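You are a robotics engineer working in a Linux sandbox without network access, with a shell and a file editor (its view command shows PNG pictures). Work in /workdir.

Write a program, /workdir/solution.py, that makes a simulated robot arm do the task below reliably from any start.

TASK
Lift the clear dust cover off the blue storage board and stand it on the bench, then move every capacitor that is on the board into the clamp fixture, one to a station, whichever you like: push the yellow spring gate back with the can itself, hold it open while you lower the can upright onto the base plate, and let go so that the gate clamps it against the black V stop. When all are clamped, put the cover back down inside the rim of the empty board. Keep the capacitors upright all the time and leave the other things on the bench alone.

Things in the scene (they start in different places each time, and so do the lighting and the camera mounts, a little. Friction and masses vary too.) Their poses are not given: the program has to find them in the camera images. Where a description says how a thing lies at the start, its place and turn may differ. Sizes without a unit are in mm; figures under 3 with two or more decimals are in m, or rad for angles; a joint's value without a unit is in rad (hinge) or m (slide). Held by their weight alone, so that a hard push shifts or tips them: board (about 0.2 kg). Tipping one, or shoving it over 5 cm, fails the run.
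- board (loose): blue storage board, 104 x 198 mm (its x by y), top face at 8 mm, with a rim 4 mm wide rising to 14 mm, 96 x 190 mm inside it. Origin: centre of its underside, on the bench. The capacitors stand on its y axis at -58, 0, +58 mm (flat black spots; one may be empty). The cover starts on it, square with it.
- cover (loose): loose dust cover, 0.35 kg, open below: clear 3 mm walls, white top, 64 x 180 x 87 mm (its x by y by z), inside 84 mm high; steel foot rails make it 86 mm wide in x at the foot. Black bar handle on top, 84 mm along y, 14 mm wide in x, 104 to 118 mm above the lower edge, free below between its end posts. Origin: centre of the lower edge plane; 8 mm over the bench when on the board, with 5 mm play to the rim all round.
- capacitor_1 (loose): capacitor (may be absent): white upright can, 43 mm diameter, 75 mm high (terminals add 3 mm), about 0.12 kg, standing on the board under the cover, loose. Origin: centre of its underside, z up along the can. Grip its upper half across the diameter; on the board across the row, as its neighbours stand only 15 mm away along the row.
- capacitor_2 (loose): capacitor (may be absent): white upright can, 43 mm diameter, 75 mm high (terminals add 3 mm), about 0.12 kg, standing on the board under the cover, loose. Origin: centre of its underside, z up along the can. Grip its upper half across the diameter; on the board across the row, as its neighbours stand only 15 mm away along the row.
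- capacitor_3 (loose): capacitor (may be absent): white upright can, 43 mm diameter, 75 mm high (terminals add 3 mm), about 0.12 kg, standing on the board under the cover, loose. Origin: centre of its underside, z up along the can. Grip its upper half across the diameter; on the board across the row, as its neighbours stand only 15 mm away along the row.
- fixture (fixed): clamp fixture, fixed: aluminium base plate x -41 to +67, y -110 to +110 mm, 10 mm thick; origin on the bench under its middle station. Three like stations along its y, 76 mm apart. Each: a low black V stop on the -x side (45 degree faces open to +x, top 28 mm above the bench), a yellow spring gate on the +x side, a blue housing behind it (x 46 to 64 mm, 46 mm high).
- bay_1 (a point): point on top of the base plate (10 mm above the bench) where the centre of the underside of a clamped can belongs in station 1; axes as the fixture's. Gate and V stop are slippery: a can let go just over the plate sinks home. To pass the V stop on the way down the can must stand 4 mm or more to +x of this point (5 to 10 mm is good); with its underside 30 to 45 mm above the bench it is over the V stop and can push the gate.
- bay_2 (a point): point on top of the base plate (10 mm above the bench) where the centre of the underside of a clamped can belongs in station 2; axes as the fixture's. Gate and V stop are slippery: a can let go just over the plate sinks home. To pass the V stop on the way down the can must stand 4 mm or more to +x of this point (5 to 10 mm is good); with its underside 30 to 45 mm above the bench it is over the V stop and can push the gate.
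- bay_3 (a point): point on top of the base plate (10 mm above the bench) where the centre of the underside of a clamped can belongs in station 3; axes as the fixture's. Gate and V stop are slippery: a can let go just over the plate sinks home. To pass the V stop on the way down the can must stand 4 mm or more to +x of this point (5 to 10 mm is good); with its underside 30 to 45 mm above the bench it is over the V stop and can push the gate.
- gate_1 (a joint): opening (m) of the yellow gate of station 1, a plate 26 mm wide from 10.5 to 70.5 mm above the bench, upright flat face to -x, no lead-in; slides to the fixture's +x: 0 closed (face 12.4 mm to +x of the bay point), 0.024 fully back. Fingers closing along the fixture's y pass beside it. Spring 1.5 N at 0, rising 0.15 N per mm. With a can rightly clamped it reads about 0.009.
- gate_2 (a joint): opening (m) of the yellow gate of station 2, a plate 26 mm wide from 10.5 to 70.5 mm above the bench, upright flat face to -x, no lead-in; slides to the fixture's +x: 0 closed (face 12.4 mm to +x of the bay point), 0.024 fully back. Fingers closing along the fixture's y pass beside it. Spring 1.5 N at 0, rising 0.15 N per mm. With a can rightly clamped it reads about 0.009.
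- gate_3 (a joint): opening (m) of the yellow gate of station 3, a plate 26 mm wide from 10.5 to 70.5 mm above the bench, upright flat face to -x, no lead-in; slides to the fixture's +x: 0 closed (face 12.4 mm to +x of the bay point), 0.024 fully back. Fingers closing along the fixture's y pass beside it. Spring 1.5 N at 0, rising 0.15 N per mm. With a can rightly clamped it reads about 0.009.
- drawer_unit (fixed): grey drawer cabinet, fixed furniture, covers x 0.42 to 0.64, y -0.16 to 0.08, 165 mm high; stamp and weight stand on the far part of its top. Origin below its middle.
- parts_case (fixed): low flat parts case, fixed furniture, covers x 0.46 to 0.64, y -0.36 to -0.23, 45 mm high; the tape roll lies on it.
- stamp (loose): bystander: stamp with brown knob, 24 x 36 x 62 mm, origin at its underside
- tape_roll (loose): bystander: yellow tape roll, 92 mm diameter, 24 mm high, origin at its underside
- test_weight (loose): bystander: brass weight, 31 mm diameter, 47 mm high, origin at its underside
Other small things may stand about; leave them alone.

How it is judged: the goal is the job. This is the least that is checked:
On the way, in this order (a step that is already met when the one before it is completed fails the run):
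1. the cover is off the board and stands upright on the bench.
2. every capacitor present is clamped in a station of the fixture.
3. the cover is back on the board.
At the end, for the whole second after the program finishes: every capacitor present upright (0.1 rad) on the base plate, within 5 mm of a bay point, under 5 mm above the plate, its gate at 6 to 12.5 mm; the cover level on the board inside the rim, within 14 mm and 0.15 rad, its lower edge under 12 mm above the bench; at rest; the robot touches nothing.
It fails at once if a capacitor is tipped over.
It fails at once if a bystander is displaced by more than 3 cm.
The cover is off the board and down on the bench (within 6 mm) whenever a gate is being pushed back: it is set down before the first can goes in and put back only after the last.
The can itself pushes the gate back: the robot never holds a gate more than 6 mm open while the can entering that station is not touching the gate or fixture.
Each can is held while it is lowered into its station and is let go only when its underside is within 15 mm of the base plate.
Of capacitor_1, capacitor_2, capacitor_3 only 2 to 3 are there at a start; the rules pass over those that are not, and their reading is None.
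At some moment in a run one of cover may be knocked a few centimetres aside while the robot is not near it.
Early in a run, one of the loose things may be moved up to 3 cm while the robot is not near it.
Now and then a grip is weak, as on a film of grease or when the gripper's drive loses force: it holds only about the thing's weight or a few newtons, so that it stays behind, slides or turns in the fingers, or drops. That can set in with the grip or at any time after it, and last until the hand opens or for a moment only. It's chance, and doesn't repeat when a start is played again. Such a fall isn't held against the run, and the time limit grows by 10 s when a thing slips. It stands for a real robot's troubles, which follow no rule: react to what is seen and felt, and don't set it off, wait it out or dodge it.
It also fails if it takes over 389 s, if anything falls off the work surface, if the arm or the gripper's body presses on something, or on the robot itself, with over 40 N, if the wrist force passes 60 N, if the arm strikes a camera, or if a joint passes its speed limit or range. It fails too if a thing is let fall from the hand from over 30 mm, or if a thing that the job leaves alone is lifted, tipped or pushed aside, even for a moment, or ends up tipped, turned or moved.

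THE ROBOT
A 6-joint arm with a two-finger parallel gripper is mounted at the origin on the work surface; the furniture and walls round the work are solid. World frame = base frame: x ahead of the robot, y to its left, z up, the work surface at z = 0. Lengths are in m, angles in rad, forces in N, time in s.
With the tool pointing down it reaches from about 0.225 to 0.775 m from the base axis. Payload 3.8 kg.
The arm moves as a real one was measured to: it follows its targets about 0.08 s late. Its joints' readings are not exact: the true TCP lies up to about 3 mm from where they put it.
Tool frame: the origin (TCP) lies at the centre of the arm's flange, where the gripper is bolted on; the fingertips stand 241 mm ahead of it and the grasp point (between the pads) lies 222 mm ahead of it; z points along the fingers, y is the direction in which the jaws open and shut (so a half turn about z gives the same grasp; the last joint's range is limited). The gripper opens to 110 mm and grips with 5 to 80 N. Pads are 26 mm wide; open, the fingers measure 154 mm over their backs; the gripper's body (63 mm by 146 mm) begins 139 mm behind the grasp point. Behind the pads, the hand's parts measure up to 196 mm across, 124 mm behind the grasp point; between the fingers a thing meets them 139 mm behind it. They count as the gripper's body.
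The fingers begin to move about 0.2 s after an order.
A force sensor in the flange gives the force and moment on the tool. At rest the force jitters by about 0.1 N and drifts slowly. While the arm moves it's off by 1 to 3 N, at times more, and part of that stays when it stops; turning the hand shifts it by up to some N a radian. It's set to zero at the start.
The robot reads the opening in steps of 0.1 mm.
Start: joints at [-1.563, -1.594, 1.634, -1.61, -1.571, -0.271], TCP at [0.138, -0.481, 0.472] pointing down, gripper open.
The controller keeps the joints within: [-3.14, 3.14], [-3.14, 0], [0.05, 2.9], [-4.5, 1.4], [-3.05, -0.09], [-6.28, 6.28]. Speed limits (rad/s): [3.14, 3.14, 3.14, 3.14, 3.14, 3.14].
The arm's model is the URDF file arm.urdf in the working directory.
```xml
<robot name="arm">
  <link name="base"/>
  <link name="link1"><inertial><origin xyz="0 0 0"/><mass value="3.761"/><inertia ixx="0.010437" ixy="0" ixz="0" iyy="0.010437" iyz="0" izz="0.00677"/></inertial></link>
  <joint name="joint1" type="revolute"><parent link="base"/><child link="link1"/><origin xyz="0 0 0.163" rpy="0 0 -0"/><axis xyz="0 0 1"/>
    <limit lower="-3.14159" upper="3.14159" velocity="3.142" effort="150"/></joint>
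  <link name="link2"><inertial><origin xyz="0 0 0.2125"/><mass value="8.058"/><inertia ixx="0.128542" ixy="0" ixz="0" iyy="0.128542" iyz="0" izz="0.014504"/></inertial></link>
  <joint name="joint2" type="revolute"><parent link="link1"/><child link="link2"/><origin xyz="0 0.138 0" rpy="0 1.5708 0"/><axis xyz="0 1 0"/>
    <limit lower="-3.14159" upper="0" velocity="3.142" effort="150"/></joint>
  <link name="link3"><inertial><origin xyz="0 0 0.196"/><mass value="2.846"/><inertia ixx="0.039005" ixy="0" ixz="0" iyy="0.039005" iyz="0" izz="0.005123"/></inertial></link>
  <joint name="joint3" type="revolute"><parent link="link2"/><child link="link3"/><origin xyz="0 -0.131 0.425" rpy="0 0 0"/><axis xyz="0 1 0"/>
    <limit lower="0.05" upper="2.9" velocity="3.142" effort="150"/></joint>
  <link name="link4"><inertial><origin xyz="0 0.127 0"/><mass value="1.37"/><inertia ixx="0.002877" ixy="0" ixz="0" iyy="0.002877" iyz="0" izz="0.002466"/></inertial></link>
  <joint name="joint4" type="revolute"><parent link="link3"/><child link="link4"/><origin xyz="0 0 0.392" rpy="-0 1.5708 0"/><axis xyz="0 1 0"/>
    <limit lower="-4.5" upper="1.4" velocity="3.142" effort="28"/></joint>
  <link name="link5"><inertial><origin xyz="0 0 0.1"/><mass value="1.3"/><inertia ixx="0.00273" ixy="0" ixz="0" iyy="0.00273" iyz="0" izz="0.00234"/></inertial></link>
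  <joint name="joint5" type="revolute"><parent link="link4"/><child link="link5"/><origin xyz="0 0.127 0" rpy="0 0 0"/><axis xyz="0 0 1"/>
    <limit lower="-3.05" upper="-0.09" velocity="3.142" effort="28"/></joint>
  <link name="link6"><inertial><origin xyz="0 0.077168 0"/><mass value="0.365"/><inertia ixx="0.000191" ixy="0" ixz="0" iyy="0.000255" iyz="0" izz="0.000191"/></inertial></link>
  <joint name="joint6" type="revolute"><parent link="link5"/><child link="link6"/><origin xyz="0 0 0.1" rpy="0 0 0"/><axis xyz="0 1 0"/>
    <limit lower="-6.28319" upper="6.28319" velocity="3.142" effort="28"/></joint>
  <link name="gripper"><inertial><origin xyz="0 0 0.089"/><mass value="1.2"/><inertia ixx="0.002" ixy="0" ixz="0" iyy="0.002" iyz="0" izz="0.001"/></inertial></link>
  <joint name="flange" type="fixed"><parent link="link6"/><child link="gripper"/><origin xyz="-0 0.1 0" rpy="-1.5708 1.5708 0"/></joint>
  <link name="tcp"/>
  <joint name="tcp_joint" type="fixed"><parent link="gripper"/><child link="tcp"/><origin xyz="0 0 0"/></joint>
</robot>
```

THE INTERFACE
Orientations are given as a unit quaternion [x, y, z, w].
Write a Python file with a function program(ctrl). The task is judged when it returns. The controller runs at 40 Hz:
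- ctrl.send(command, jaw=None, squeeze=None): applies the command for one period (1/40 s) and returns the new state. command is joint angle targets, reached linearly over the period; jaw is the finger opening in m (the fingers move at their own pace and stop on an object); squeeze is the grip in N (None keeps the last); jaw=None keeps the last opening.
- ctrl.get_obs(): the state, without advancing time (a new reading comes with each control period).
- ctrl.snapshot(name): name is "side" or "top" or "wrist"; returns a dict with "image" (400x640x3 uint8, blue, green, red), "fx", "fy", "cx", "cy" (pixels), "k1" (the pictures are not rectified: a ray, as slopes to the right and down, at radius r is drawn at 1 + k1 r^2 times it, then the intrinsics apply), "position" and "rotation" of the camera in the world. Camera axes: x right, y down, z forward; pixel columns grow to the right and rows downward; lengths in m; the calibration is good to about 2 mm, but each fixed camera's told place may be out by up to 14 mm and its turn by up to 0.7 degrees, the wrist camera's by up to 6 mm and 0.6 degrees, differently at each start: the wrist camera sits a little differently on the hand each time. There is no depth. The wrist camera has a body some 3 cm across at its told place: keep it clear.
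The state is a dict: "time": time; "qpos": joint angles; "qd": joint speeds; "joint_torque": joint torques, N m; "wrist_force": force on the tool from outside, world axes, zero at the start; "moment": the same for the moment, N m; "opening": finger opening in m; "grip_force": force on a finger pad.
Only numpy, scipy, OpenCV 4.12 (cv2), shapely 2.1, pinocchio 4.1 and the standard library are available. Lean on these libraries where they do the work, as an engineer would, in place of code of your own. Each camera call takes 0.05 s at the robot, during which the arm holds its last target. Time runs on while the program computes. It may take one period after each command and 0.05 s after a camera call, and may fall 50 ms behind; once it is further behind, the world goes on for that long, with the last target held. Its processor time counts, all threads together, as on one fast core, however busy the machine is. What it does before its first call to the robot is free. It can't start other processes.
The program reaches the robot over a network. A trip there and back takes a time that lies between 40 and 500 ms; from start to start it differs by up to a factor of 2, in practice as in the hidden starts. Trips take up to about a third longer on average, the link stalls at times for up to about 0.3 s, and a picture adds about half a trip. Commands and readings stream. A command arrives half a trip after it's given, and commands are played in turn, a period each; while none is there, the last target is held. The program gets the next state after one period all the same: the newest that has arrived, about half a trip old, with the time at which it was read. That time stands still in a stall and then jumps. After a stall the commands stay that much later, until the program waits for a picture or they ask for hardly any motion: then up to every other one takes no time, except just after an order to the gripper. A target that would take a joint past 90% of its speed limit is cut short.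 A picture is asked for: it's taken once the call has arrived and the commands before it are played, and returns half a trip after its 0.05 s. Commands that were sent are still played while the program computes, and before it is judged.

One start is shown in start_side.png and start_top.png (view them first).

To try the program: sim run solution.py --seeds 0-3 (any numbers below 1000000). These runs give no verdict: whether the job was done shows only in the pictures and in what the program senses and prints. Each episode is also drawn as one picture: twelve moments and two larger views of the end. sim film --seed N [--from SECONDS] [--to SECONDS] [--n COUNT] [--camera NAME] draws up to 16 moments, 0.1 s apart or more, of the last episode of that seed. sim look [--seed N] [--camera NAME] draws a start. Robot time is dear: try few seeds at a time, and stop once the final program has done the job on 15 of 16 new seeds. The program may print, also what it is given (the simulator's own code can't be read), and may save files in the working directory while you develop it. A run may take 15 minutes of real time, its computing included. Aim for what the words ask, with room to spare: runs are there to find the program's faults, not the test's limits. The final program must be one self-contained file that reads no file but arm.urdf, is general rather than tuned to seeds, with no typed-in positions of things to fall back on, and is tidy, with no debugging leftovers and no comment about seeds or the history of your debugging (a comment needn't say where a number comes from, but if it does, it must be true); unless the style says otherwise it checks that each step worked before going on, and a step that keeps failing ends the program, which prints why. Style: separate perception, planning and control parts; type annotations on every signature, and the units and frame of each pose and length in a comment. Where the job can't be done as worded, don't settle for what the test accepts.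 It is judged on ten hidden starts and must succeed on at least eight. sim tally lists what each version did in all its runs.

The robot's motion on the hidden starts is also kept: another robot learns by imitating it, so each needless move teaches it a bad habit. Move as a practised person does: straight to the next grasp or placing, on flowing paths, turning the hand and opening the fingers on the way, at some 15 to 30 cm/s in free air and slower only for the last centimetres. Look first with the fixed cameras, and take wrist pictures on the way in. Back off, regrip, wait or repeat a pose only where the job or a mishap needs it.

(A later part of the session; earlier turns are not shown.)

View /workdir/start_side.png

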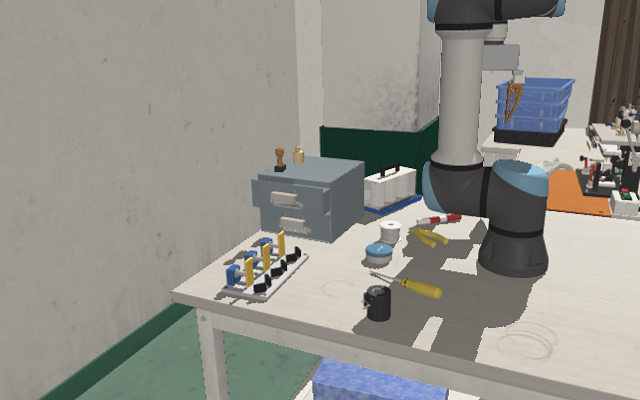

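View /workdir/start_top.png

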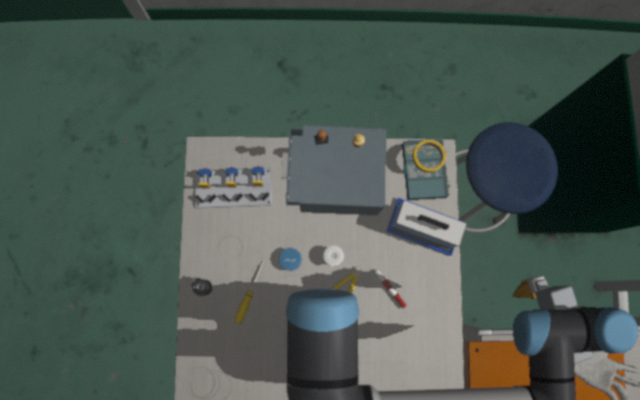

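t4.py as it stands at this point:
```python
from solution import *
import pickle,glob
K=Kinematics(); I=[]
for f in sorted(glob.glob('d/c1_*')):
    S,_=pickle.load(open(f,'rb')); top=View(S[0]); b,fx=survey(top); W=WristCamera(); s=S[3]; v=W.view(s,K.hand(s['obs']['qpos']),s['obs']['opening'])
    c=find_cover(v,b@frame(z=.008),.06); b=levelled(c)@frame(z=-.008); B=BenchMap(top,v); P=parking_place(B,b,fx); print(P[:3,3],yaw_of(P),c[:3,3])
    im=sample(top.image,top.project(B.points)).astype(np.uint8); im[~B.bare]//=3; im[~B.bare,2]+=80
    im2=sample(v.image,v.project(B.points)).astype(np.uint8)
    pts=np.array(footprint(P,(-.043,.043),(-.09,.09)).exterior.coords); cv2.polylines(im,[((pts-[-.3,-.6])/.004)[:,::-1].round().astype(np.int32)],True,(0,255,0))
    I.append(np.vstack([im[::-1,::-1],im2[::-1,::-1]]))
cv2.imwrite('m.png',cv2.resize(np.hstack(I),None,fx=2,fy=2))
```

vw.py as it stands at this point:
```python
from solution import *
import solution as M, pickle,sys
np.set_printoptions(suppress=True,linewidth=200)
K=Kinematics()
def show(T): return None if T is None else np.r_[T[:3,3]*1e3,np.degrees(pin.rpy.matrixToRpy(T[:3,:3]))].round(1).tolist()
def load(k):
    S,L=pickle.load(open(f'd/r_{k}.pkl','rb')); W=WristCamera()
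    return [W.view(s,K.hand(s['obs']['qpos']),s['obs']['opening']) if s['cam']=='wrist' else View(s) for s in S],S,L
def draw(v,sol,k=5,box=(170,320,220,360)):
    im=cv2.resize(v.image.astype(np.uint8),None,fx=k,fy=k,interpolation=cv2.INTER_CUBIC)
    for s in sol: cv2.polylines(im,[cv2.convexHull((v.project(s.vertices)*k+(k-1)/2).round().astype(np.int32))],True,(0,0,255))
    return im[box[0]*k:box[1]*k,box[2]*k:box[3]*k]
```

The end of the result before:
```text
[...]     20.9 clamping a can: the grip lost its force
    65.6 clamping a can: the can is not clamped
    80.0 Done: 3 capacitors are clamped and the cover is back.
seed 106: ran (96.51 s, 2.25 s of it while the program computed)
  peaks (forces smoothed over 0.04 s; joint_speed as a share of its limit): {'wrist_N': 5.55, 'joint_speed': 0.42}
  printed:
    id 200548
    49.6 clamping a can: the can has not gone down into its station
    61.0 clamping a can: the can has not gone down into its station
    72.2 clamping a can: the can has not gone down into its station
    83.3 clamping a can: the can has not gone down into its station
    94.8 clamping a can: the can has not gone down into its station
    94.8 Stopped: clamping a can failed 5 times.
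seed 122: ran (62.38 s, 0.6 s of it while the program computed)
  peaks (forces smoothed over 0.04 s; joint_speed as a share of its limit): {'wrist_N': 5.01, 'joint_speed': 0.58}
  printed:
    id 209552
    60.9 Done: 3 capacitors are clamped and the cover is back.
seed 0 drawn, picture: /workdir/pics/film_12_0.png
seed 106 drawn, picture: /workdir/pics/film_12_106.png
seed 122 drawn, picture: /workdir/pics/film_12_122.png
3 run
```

```bash
cd /workdir; cat d/l_241716.txt; sed -n '20,42p' d/l_200548.txt; tail -16 d/l_209552.txt; cat > mont.py <<'E'
import sys,pickle,cv2,numpy as np
I=[]
for a in sys.argv[1:]:
    k,ids=a.split(':'); S,_=pickle.load(open(f'd/r_{k}.pkl','rb'))
    for i in map(int,ids.split(',')):
        im=cv2.resize(S[i]['image'][70:370,150:450],None,fx=2,fy=2,interpolation=cv2.INTER_CUBIC); cv2.putText(im,f'{k} #{i}',(5,20),0,.7,(0,255,255),2); I.append(im)
while len(I)%3: I.append(I[0]*0)
cv2.imwrite('m.png',np.vstack([np.hstack(I[i:i+3]) for i in range(0,len(I),3)]))
E
python3 mont.py 200548:13,14,15 209552:13,14,15 241716:18,19,20
```

View /workdir/m.png

```text
   0.5 #0 survey [[396.0, -256.0, 0.0, 0.0, 0.0, -17.8], [552.0, 220.0, 0.0, 0.0, 0.0, -7.5]] [] 0.44s
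   3.6 #1 find_cover [390.4, -258.3, 8.1, -0.1, -0.1, -18.5] [0.94, 0.97] 0.07s
   3.6 #1 parking_place [172.0, -312.0, 0.1, 0.0, 0.0, -98.5] [] 0.09s
   6.7 #1 >>> taking the cover off: it slipped out of the fingers
   8.4 #2 find_cover [389.0, -258.0, 8.7, 0.9, 0.3, -18.3] [0.7, 0.83] 0.14s
   8.4 #2 find_board [392.4, -257.9, 0.1, 0.0, 0.0, -18.6] [0.95, 0.95] 0.04s
  13.8 #3 cover_in_hand [0.8, 0.2, -111.6, -0.8, 0.1, -90.0] [0.85] 0.03s
  15.7 #4 find_cover [171.8, -310.6, -0.5, 0.1, 0.3, -98.5] [0.84, 0.91] 0.06s
  18.6 #5 find_board [392.3, -257.6, 0.1, 0.0, 0.0, -18.5] [0.97, 0.97] 0.04s
  18.6 #5 standing_cans [[1.3, -2.0], [19.5, 56.8], [-16.6, -54.6]] [0.93, 0.88, 0.92, 0.36, 0.26] 0.06s
  20.9 #5 >>> clamping a can: the grip lost its force
  21.6 #6 leaning_can [0.4, -0.1, -79.9, -0.0, 0.4, 0.0] [0.47, 0.47, 0.59, 0.41, 0.36, 0.38] 0.29s
  24.5 #7 standing_cans [[0.3, 0.9], [18.5, 59.8], [-17.5, -51.6]] [0.93, 0.84, 0.91, 0.24, 0.33] 0.19s
  31.1 #8 leaning_can [1.0, -0.1, -58.3, 0.0, 0.1, 0.0] [0.85] 0.03s
  31.1 #8 find_fixture [545.5, 219.8, 1.2, 0.0, 0.0, -9.5] [0.94] 0.06s
  34.1 #9 gate_opening 12.2 [0.0, 0.75, 0.75] 0.03s
  34.1 #9 leaning_can [0.5, -0.0, -58.0, 0.0, 0.3, 0.0] [0.85] 0.03s
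  35.2 #10 standing_cans [[-0.1, 0.5]] [0.67] 0.03s
  35.2 #10 gate_opening 8.7 [0.0, 0.79, 0.0] 0.01s
  40.1 #11 find_board [392.3, -257.2, 0.1, 0.0, 0.0, -18.5] [0.9, 0.9] 0.05s
  40.1 #11 standing_cans [[19.4, 56.3], [-16.6, -54.8]] [0.8, 0.92, 0.16, 0.16, 0.18] 0.12s
  46.5 #12 leaning_can [2.1, -0.2, -59.4, -0.0, -0.4, 0.0] [0.83] 0.05s
  46.5 #12 find_fixture [545.7, 219.4, 0.9, 0.0, 0.0, -9.5] [0.87] 0.06s
  49.3 #13 gate_opening 13.2 [0.0, 0.72, 0.78] 0.04s
  49.3 #13 leaning_can [0.2, -0.0, -58.0, 0.0, 0.6, 0.0] [0.88] 0.03s
  50.5 #14 standing_cans [[-0.0, 0.6]] [0.62] 0.03s
  50.5 #14 gate_opening 8.8 [0.0, 0.7, 0.0] 0.02s
  55.0 #15 find_board [392.6, -257.6, 0.1, 0.0, 0.0, -18.6] [0.99, 0.99] 0.05s
  55.0 #15 standing_cans [[19.3, 56.9]] [0.88, 0.1, 0.19, 0.14, 0.26] 0.08s
  61.7 #16 leaning_can [1.2, -0.1, -77.8, 0.0, -0.1, 0.0] [0.87] 0.05s
  61.7 #16 find_fixture [545.6, 218.8, 0.7, 0.0, 0.0, -9.4] [0.88] 0.05s
  64.4 #17 gate_opening 11.6 [0.0, 1.0, 0.0] 0.02s
  64.4 #17 leaning_can [0.7, -0.1, -77.2, 0.0, 0.2, 0.0] [0.92] 0.04s
  65.6 #18 standing_cans [[-2.3, -2.1]] [0.61] 0.04s
  65.6 #18 >>> clamping a can: the can is not clamped
  67.5 #19 standing_cans [[-1.7, -1.3]] [0.84] 0.03s
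  67.5 #19 gate_opening 8.7 [0.0, 0.87, 0.0] 0.01s
  71.7 #20 find_cover [190.4, -374.5, 0.2, -0.5, 0.4, -98.1] [0.8, 0.78] 0.11s
  77.1 #21 cover_in_hand [1.1, -0.4, -110.7, 0.3, -0.2, -90.1] [0.79] 0.05s
  80.0 #22 find_cover [392.1, -258.3, 8.2, -0.6, -0.1, -18.5] [0.97, 0.97] 0.05s
  80.0 #22 find_board [392.3, -257.7, 0.1, 0.0, 0.0, -18.6] [1.0, 1.0] 0.04s
  80.0 #22 >>> Done: 3 capacitors are clamped and the cover is back.
  36.1 #11 standing_cans [[-0.2, 1.0]] [0.61] 0.03s
  36.1 #11 gate_opening 9.1 [0.0, 0.48, 0.0] 0.01s
  40.5 #12 find_board [362.0, -274.1, -0.3, 0.0, 0.0, -27.4] [1.0, 1.0] 0.04s
  40.5 #12 standing_cans [[26.8, 53.6]] [0.95] 0.03s
  47.0 #13 leaning_can [0.1, 0.2, -75.0, 0.0, 0.3, 0.0] [0.74, 0.74, 0.72, 0.46, 0.65, 0.41] 0.27s
  47.0 #13 find_fixture [465.1, 213.8, 1.5, 0.0, -0.0, 8.2] [0.85] 0.04s
  49.6 #14 gate_opening 11.4 [0.0, 0.92, 0.0] 0.02s
  49.6 #14 leaning_can [14.0, -0.5, -79.9, 0.0, -8.9, 0.0] [0.67, 0.67, 0.74, 0.52, 0.69, 0.38] 0.36s
  49.6 #14 >>> clamping a can: the can has not gone down into its station
  52.3 #15 leaning_can [0.1, 0.2, -74.9, 0.0, 0.2, 0.0] [0.76] 0.05s
  54.8 #16 standing_cans [] [] 0.01s
  54.8 #16 standing_cans [[66.7, 117.5], [77.6, 41.4]] [0.82, 0.78, 0.43, 0.29, 0.14] 0.19s
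  54.8 #16 standing_cans [[65.9, 117.0], [76.7, 41.8]] [0.67, 0.68, 0.35, 0.23, 0.15] 0.15s
  54.8 #16 standing_cans [[68.3, 118.6], [79.8, 40.2], [-0.2, -0.6]] [0.8, 0.73, 0.78, 0.16, 0.27] 0.14s
  58.3 #17 leaning_can [-0.0, 0.1, -75.0, 0.0, -0.4, 0.0] [0.78] 0.03s
  58.3 #17 find_fixture [465.1, 213.8, 1.6, 0.0, -0.0, 8.2] [0.84] 0.04s
  61.0 #18 gate_opening 11.7 [0.0, 0.92, 0.0] 0.01s
  61.0 #18 leaning_can [12.9, -0.6, -78.8, 0.0, -9.1, 0.0] [0.67, 0.67, 0.71, 0.5, 0.71, 0.4] 0.29s
  61.0 #18 >>> clamping a can: the can has not gone down into its station
  63.6 #19 leaning_can [-0.0, 0.1, -75.2, -0.0, -0.4, 0.0] [0.75] 0.04s
  66.3 #20 standing_cans [] [] 0.01s
  66.3 #20 standing_cans [[66.4, 118.4], [77.4, 42.2]] [0.82, 0.79, 0.45, 0.27, 0.16] 0.14s
  66.3 #20 standing_cans [[65.6, 117.8], [76.5, 42.7]] [0.66, 0.69, 0.36, 0.29, 0.18] 0.14s
  34.5 #10 leaning_can [1.6, -0.0, -57.6, 0.0, -0.5, 0.0] [0.98] 0.03s
  35.4 #11 standing_cans [[-0.6, 0.9]] [0.87] 0.02s
  35.4 #11 gate_opening 9.0 [0.0, 0.48, 0.0] 0.01s
  39.7 #12 find_board [349.7, -267.2, -0.5, 0.0, 0.0, -35.4] [1.0, 1.0] 0.04s
  39.7 #12 standing_cans [[35.4, 48.7]] [0.95, 0.23, 0.26] 0.06s
  46.0 #13 leaning_can [-0.1, 0.0, -76.0, 0.0, 0.6, 0.0] [0.86] 0.03s
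  46.0 #13 find_fixture [479.4, 221.0, 1.1, 0.0, -0.0, 5.6] [0.86] 0.02s
  48.5 #14 gate_opening 11.0 [0.0, 1.0, 0.0] 0.01s
  48.5 #14 leaning_can [-0.3, 0.1, -77.0, 0.0, 0.7, 0.0] [0.84] 0.03s
  49.5 #15 standing_cans [[-1.1, -1.1]] [0.78] 0.03s
  49.5 #15 gate_opening 8.5 [0.0, 0.9, 0.0] 0.01s
  53.7 #16 find_cover [53.7, -332.9, -2.5, -0.3, -0.0, -96.0] [0.91, 0.85] 0.08s
  58.4 #17 cover_in_hand [1.5, -0.3, -107.9, 0.7, -0.2, -90.1] [0.82] 0.04s
  60.9 #18 find_cover [348.9, -267.9, 8.1, -0.1, 0.0, -35.3] [0.94, 0.96] 0.07s
  60.9 #18 find_board [349.3, -267.3, -0.5, 0.0, 0.0, -35.4] [0.99, 0.99] 0.04s
  60.9 #18 >>> Done: 3 capacitors are clamped and the cover is back.
```

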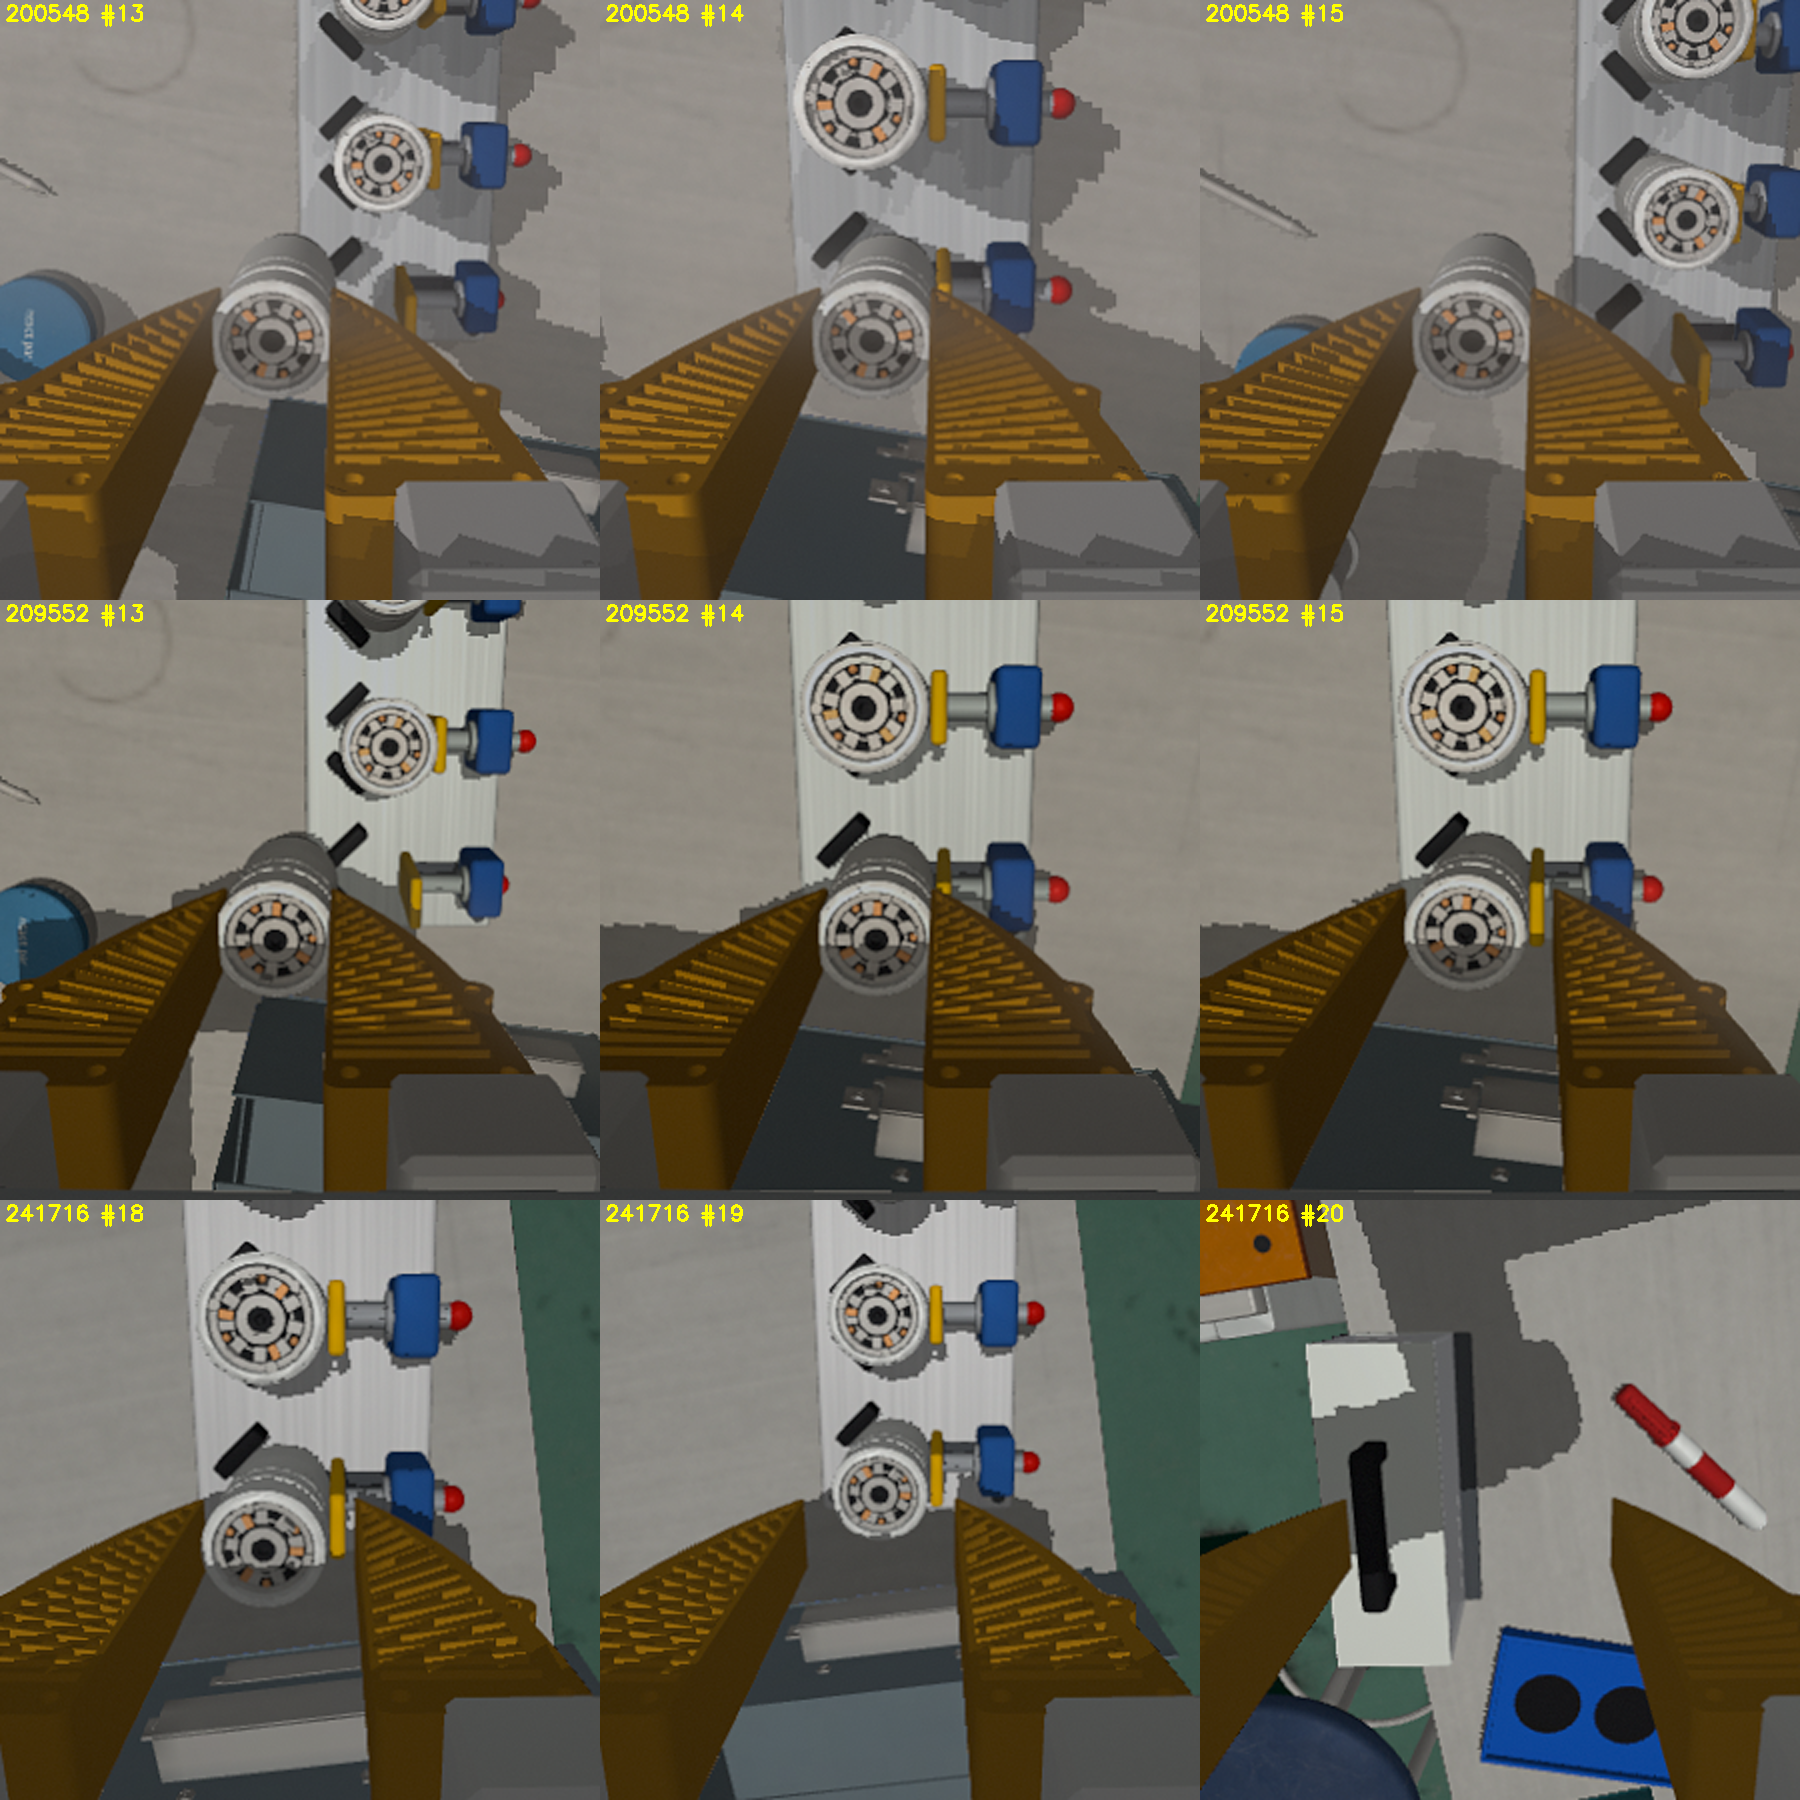

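```bash
cd /workdir; cat > tl.py <<'E'
from vw import *
k,a,b=sys.argv[1],float(sys.argv[2]),float(sys.argv[3]); S,L=pickle.load(open(f'd/r_{k}.pkl','rb'))
for q,j,o in L[::int(sys.argv[4]) if len(sys.argv)>4 else 2]:
    if a<o['time']<b: print(round(o['time'],2),'cmd',(K.hand(q)[:3,3]*1e3).round(0),'obs',(K.hand(o['qpos'])[:3,3]*1e3).round(0),round(o['opening']*1e3,1),round(o['grip_force'],1),o['wrist_force'].round(1),o['moment'].round(2))
E
python3 tl.py 241716 5.4 7 3; python3 tl.py 241716 19.8 24 3
cat > t4.py <<'E'
from vw import *
import glob
I=[]
for f in sorted(glob.glob('d/r_*.pkl'))[-12:]:
    S,_=pickle.load(open(f,'rb')); top=View(S[0]); b,fx=survey(top); W=WristCamera(); s=S[1]; v=W.view(s,K.hand(s['obs']['qpos']),s['obs']['opening'])
    c=find_cover(v,b@frame(z=.008),.06); b=levelled(c)@frame(z=-.008); B=BenchMap(top,v); P=parking_place(B,b,fx); print(f,P[:3,3].round(3),round(yaw_of(P),2),round(B.edge.distance(shapely.Point(P[:2,3])),3))
    im=sample(top.image,top.project(B.points)).astype(np.uint8); im[~B.bare]//=3; im[~B.bare,2]+=80
    for g in (footprint(P,(-.043,.043),(-.09,.09)).exterior,B.edge):
        pts=np.array(g.coords); cv2.polylines(im,[((pts-[-.3,-.6])/.004)[:,::-1].round().astype(np.int32)],True,(0,255,0))
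    I.append(im[::-1,::-1])
while len(I)%4: I.append(I[0]*0)
cv2.imwrite('m.png',cv2.resize(np.vstack([np.hstack(I[i:i+4]) for i in range(0,len(I),4)]),None,fx=1.6,fy=1.6))
E
python3 t4.py
```

View /workdir/m.png

```text
5.42 cmd [ 390. -258.  118.] obs [ 390. -258.  118.] 40.8 0.0 [ 2.3 -1.4  0.3] [-0.04 -0.09 -0.  ]
5.49 cmd [ 390. -258.  118.] obs [ 390. -258.  118.] 17.7 0.0 [ 2.5 -1.3  0.5] [-0.04 -0.08 -0.  ]
5.58 cmd [ 390. -258.  118.] obs [ 390. -258.  118.] 11.7 40.0 [ 2.5 -1.3 -0.1] [-0.06 -0.09  0.  ]
5.65 cmd [ 390. -258.  121.] obs [ 390. -258.  118.] 11.7 40.0 [ 2.2 -1.2  0.4] [-0.06 -0.1   0.02]
5.71 cmd [ 390. -258.  126.] obs [ 390. -258.  118.] 10.7 40.8 [ 2.4 -1.3  0.4] [-0.05 -0.1   0.  ]
5.77 cmd [ 390. -258.  136.] obs [ 390. -258.  118.] 11.4 23.4 [ 2.3 -1.2  0.1] [-0.04 -0.07  0.01]
5.88 cmd [ 390. -258.  150.] obs [ 390. -258.  118.] 11.6 22.3 [ 2.2 -1.4  0.5] [-0.03 -0.08 -0.01]
5.95 cmd [ 390. -258.  168.] obs [ 390. -258.  118.] 11.6 22.3 [ 2.4 -1.3  0.3] [-0.04 -0.07 -0.01]
6.02 cmd [ 390. -258.  188.] obs [ 390. -258.  118.] 11.6 22.3 [ 2.2 -1.1  0.4] [-0.03 -0.07  0.02]
6.1 cmd [ 390. -258.  206.] obs [ 390. -258.  118.] 11.6 22.3 [ 2.9 -1.3 -2. ] [-0.17 -0.26  0.01]
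6.18 cmd [ 390. -258.  222.] obs [ 390. -258.  120.] 11.6 22.3 [ 2.9 -1.5 -2.8] [-0.13 -0.28  0.  ]
6.25 cmd [ 388. -259.  233.] obs [ 390. -258.  125.] 11.6 22.3 [ 2.5 -1.5 -3.4] [-0.12 -0.3  -0.01]
6.33 cmd [ 385. -260.  241.] obs [ 390. -258.  134.] 11.6 22.2 [ 2.3 -1.9 -2.7] [-0.1  -0.26  0.  ]
6.35 cmd [ 379. -261.  246.] obs [ 390. -258.  138.] 11.0 22.3 [ 2.5 -1.5 -2.9] [-0.09 -0.22 -0.02]
6.47 cmd [ 371. -263.  248.] obs [ 390. -258.  161.] 1.6 0.0 [ 1.5 -1.6 -1.1] [-0.04 -0.07 -0.  ]
6.56 cmd [ 363. -265.  248.] obs [ 390. -258.  185.] 0.4 0.0 [ 0.9 -2.5 -0.6] [-0.04 -0.07  0.  ]
6.62 cmd [ 360. -266.  248.] obs [ 390. -258.  202.] 0.4 0.0 [ 1.9 -1.2  0.6] [-0.03 -0.09 -0.  ]
6.69 cmd [ 360. -266.  248.] obs [ 390. -258.  217.] 0.4 0.0 [ 4.1 -1.   1.2] [-0.02 -0.14 -0.01]
6.77 cmd [ 360. -266.  248.] obs [ 389. -259.  230.] 0.4 0.0 [ 2.9 -1.5  0.3] [-0.04 -0.17  0.  ]
6.83 cmd [ 360. -266.  248.] obs [ 387. -259.  237.] 0.4 0.0 [ 3.9 -1.3  0.7] [-0.02 -0.19  0.  ]
6.91 cmd [ 360. -266.  248.] obs [ 382. -260.  244.] 0.4 0.0 [ 2.8 -0.7  1. ] [-0.02 -0.23 -0.  ]
6.96 cmd [ 360. -266.  248.] obs [ 377. -262.  246.] 0.4 0.0 [ 3.3 -1.5  0.7] [-0.02 -0.24 -0.01]
19.83 cmd [ 394. -260.   65.] obs [ 394. -260.   87.] 64.0 0.0 [ 1.9 -1.3 -0.8] [-0.04 -0.1  -0.01]
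19.9 cmd [ 394. -260.   65.] obs [ 394. -259.   79.] 64.0 0.0 [ 1.5 -1.4 -0.5] [-0.06 -0.1  -0.01]
19.98 cmd [ 394. -260.   65.] obs [ 393. -259.   73.] 64.0 0.0 [ 2.4 -1.6 -0.2] [-0.03 -0.09  0.  ]
20.05 cmd [ 394. -260.   65.] obs [ 394. -259.   69.] 64.0 0.0 [ 2.1 -1.2 -0.3] [-0.03 -0.08  0.  ]
20.13 cmd [ 394. -260.   65.] obs [ 394. -260.   66.] 64.0 0.0 [ 2.5 -1.3 -0. ] [-0.03 -0.09 -0.  ]
20.19 cmd [ 394. -260.   65.] obs [ 394. -260.   65.] 64.0 0.0 [ 2.6 -1.2  0.2] [-0.04 -0.08 -0.  ]
20.25 cmd [ 394. -260.   65.] obs [ 394. -260.   65.] 64.0 0.0 [ 2.4 -1.1  0.2] [-0.04 -0.08  0.  ]
20.32 cmd [ 394. -260.   65.] obs [ 394. -260.   65.] 64.0 0.0 [ 2.6 -1.1  0.3] [-0.05 -0.09 -0.02]
20.4 cmd [ 394. -260.   65.] obs [ 394. -260.   65.] 57.1 0.0 [ 2.2 -1.3  0.2] [-0.04 -0.1  -0.01]
20.47 cmd [ 394. -260.   65.] obs [ 394. -260.   65.] 39.7 28.1 [ 2.4 -1.4  0.1] [-0.05 -0.11 -0.02]
20.58 cmd [ 394. -260.   66.] obs [ 394. -260.   65.] 39.7 28.0 [ 2.5 -1.1  0.2] [-0.05 -0.12  0.  ]
20.66 cmd [ 394. -260.   69.] obs [ 394. -260.   65.] 40.6 12.5 [ 2.4 -1.2 -0.1] [-0.06 -0.14 -0.  ]
20.71 cmd [ 394. -260.   76.] obs [ 394. -260.   65.] 41.1 8.3 [ 2.6 -1.  -0. ] [-0.06 -0.13 -0.02]
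20.81 cmd [ 394. -260.   84.] obs [ 394. -260.   65.] 41.2 7.7 [ 2.4 -1.2 -0.1] [-0.05 -0.13 -0.02]
20.87 cmd [ 394. -260.   87.] obs [ 394. -260.   65.] 41.2 7.7 [ 2.4 -1.1 -0. ] [-0.06 -0.12 -0.02]
20.94 cmd [ 394. -260.   87.] obs [ 394. -260.   65.] 41.2 7.7 [ 2.6 -1.4  0.1] [-0.06 -0.12 -0.  ]
21.88 cmd [ 394. -260.   88.] obs [ 394. -260.   87.] 40.1 7.7 [ 2.7 -1.4 -0.9] [-0.1  -0.19 -0.01]
21.94 cmd [ 393. -260.   91.] obs [ 394. -260.   87.] 40.1 7.7 [ 2.7 -1.1 -0.4] [-0.1  -0.19 -0.  ]
21.97 cmd [ 393. -260.   94.] obs [ 394. -260.   88.] 40.1 7.7 [ 3.  -1.2 -0.3] [-0.11 -0.19 -0.01]
22.1 cmd [ 393. -260.   93.] obs [ 394. -260.   87.] 40.1 7.7 [ 2.7 -1.1 -0.2] [-0.11 -0.2  -0.02]
22.14 cmd [ 393. -261.   90.] obs [ 394. -260.   87.] 40.1 7.7 [ 3.  -1.1 -0.2] [-0.1  -0.21 -0.01]
22.15 cmd [ 393. -261.   89.] obs [ 394. -260.   87.] 40.1 7.7 [ 2.5 -1.  -0.5] [-0.11 -0.19 -0.01]
22.15 cmd [ 393. -261.   89.] obs [ 394. -260.   87.] 40.1 7.7 [ 2.5 -1.  -0.5] [-0.11 -0.19 -0.01]
22.38 cmd [ 393. -261.   89.] obs [ 394. -260.   88.] 40.1 7.7 [ 2.9 -0.4 -1.7] [-0.03 -0.14  0.  ]
22.46 cmd [ 393. -261.   89.] obs [ 393. -260.   90.] 39.9 7.7 [ 2.4 -0.7 -0.4] [-0.05 -0.07  0.  ]
22.52 cmd [ 393. -261.   89.] obs [ 393. -260.   91.] 39.8 7.7 [ 2.4 -0.7 -0.8] [-0.04 -0.12 -0.01]
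22.61 cmd [ 393. -261.   89.] obs [ 393. -260.   91.] 39.8 7.7 [ 2.1 -0.9 -1.9] [-0.03 -0.13  0.  ]
22.68 cmd [ 393. -261.   90.] obs [ 393. -260.   93.] 39.7 7.7 [ 2.2 -1.5 -0.9] [-0.02 -0.05 -0.01]
22.77 cmd [ 393. -261.   92.] obs [ 393. -261.   93.] 39.5 7.7 [ 2.  -1.   1.6] [0.02 0.01 0.  ]
22.83 cmd [ 393. -261.   98.] obs [ 393. -261.   91.] 39.8 7.7 [ 3.  -0.7  0.7] [-0.09 -0.16 -0.02]
22.89 cmd [ 393. -261.  107.] obs [ 393. -261.   90.] 39.9 7.7 [ 3.2 -0.7  0.7] [-0.12 -0.25 -0.02]
22.98 cmd [ 393. -261.  121.] obs [ 393. -261.   89.] 40.0 7.7 [ 2.9 -1.   1. ] [-0.08 -0.21 -0.02]
23.02 cmd [ 393. -261.  136.] obs [ 393. -261.   89.] 40.0 7.7 [ 2.9 -1.1  1.1] [-0.08 -0.21 -0.  ]
23.15 cmd [ 393. -261.  147.] obs [ 393. -261.   89.] 50.8 0.0 [ 2.5 -1.   0.1] [-0.06 -0.08 -0.01]
23.23 cmd [ 393. -261.  155.] obs [ 393. -261.   89.] 53.3 0.0 [ 2.2 -0.9  0.3] [-0.06 -0.08 -0.01]
23.29 cmd [ 393. -261.  159.] obs [ 393. -260.   89.] 53.9 0.0 [ 2.6 -1.   0.2] [-0.08 -0.1  -0.01]
23.37 cmd [ 393. -261.  160.] obs [ 393. -260.   90.] 54.0 0.0 [ 2.6 -1.  -0. ] [-0.07 -0.08 -0.01]
23.44 cmd [ 393. -261.  160.] obs [ 393. -260.   92.] 54.0 0.0 [ 2.1 -0.6 -1.2] [-0.07 -0.09 -0.  ]
d/r_200548.pkl [ 0.124 -0.312 -0.   ] -1.52 0.101
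d/r_209552.pkl [ 0.104 -0.308 -0.   ] -1.68 0.119
d/r_224883.pkl [ 0.156 -0.316 -0.001] -1.65 0.195
d/r_231598.pkl [ 0.12  -0.3   -0.001] -1.86 0.191
d/r_241716.pkl [ 0.172 -0.312  0.   ] -1.72 0.207
```

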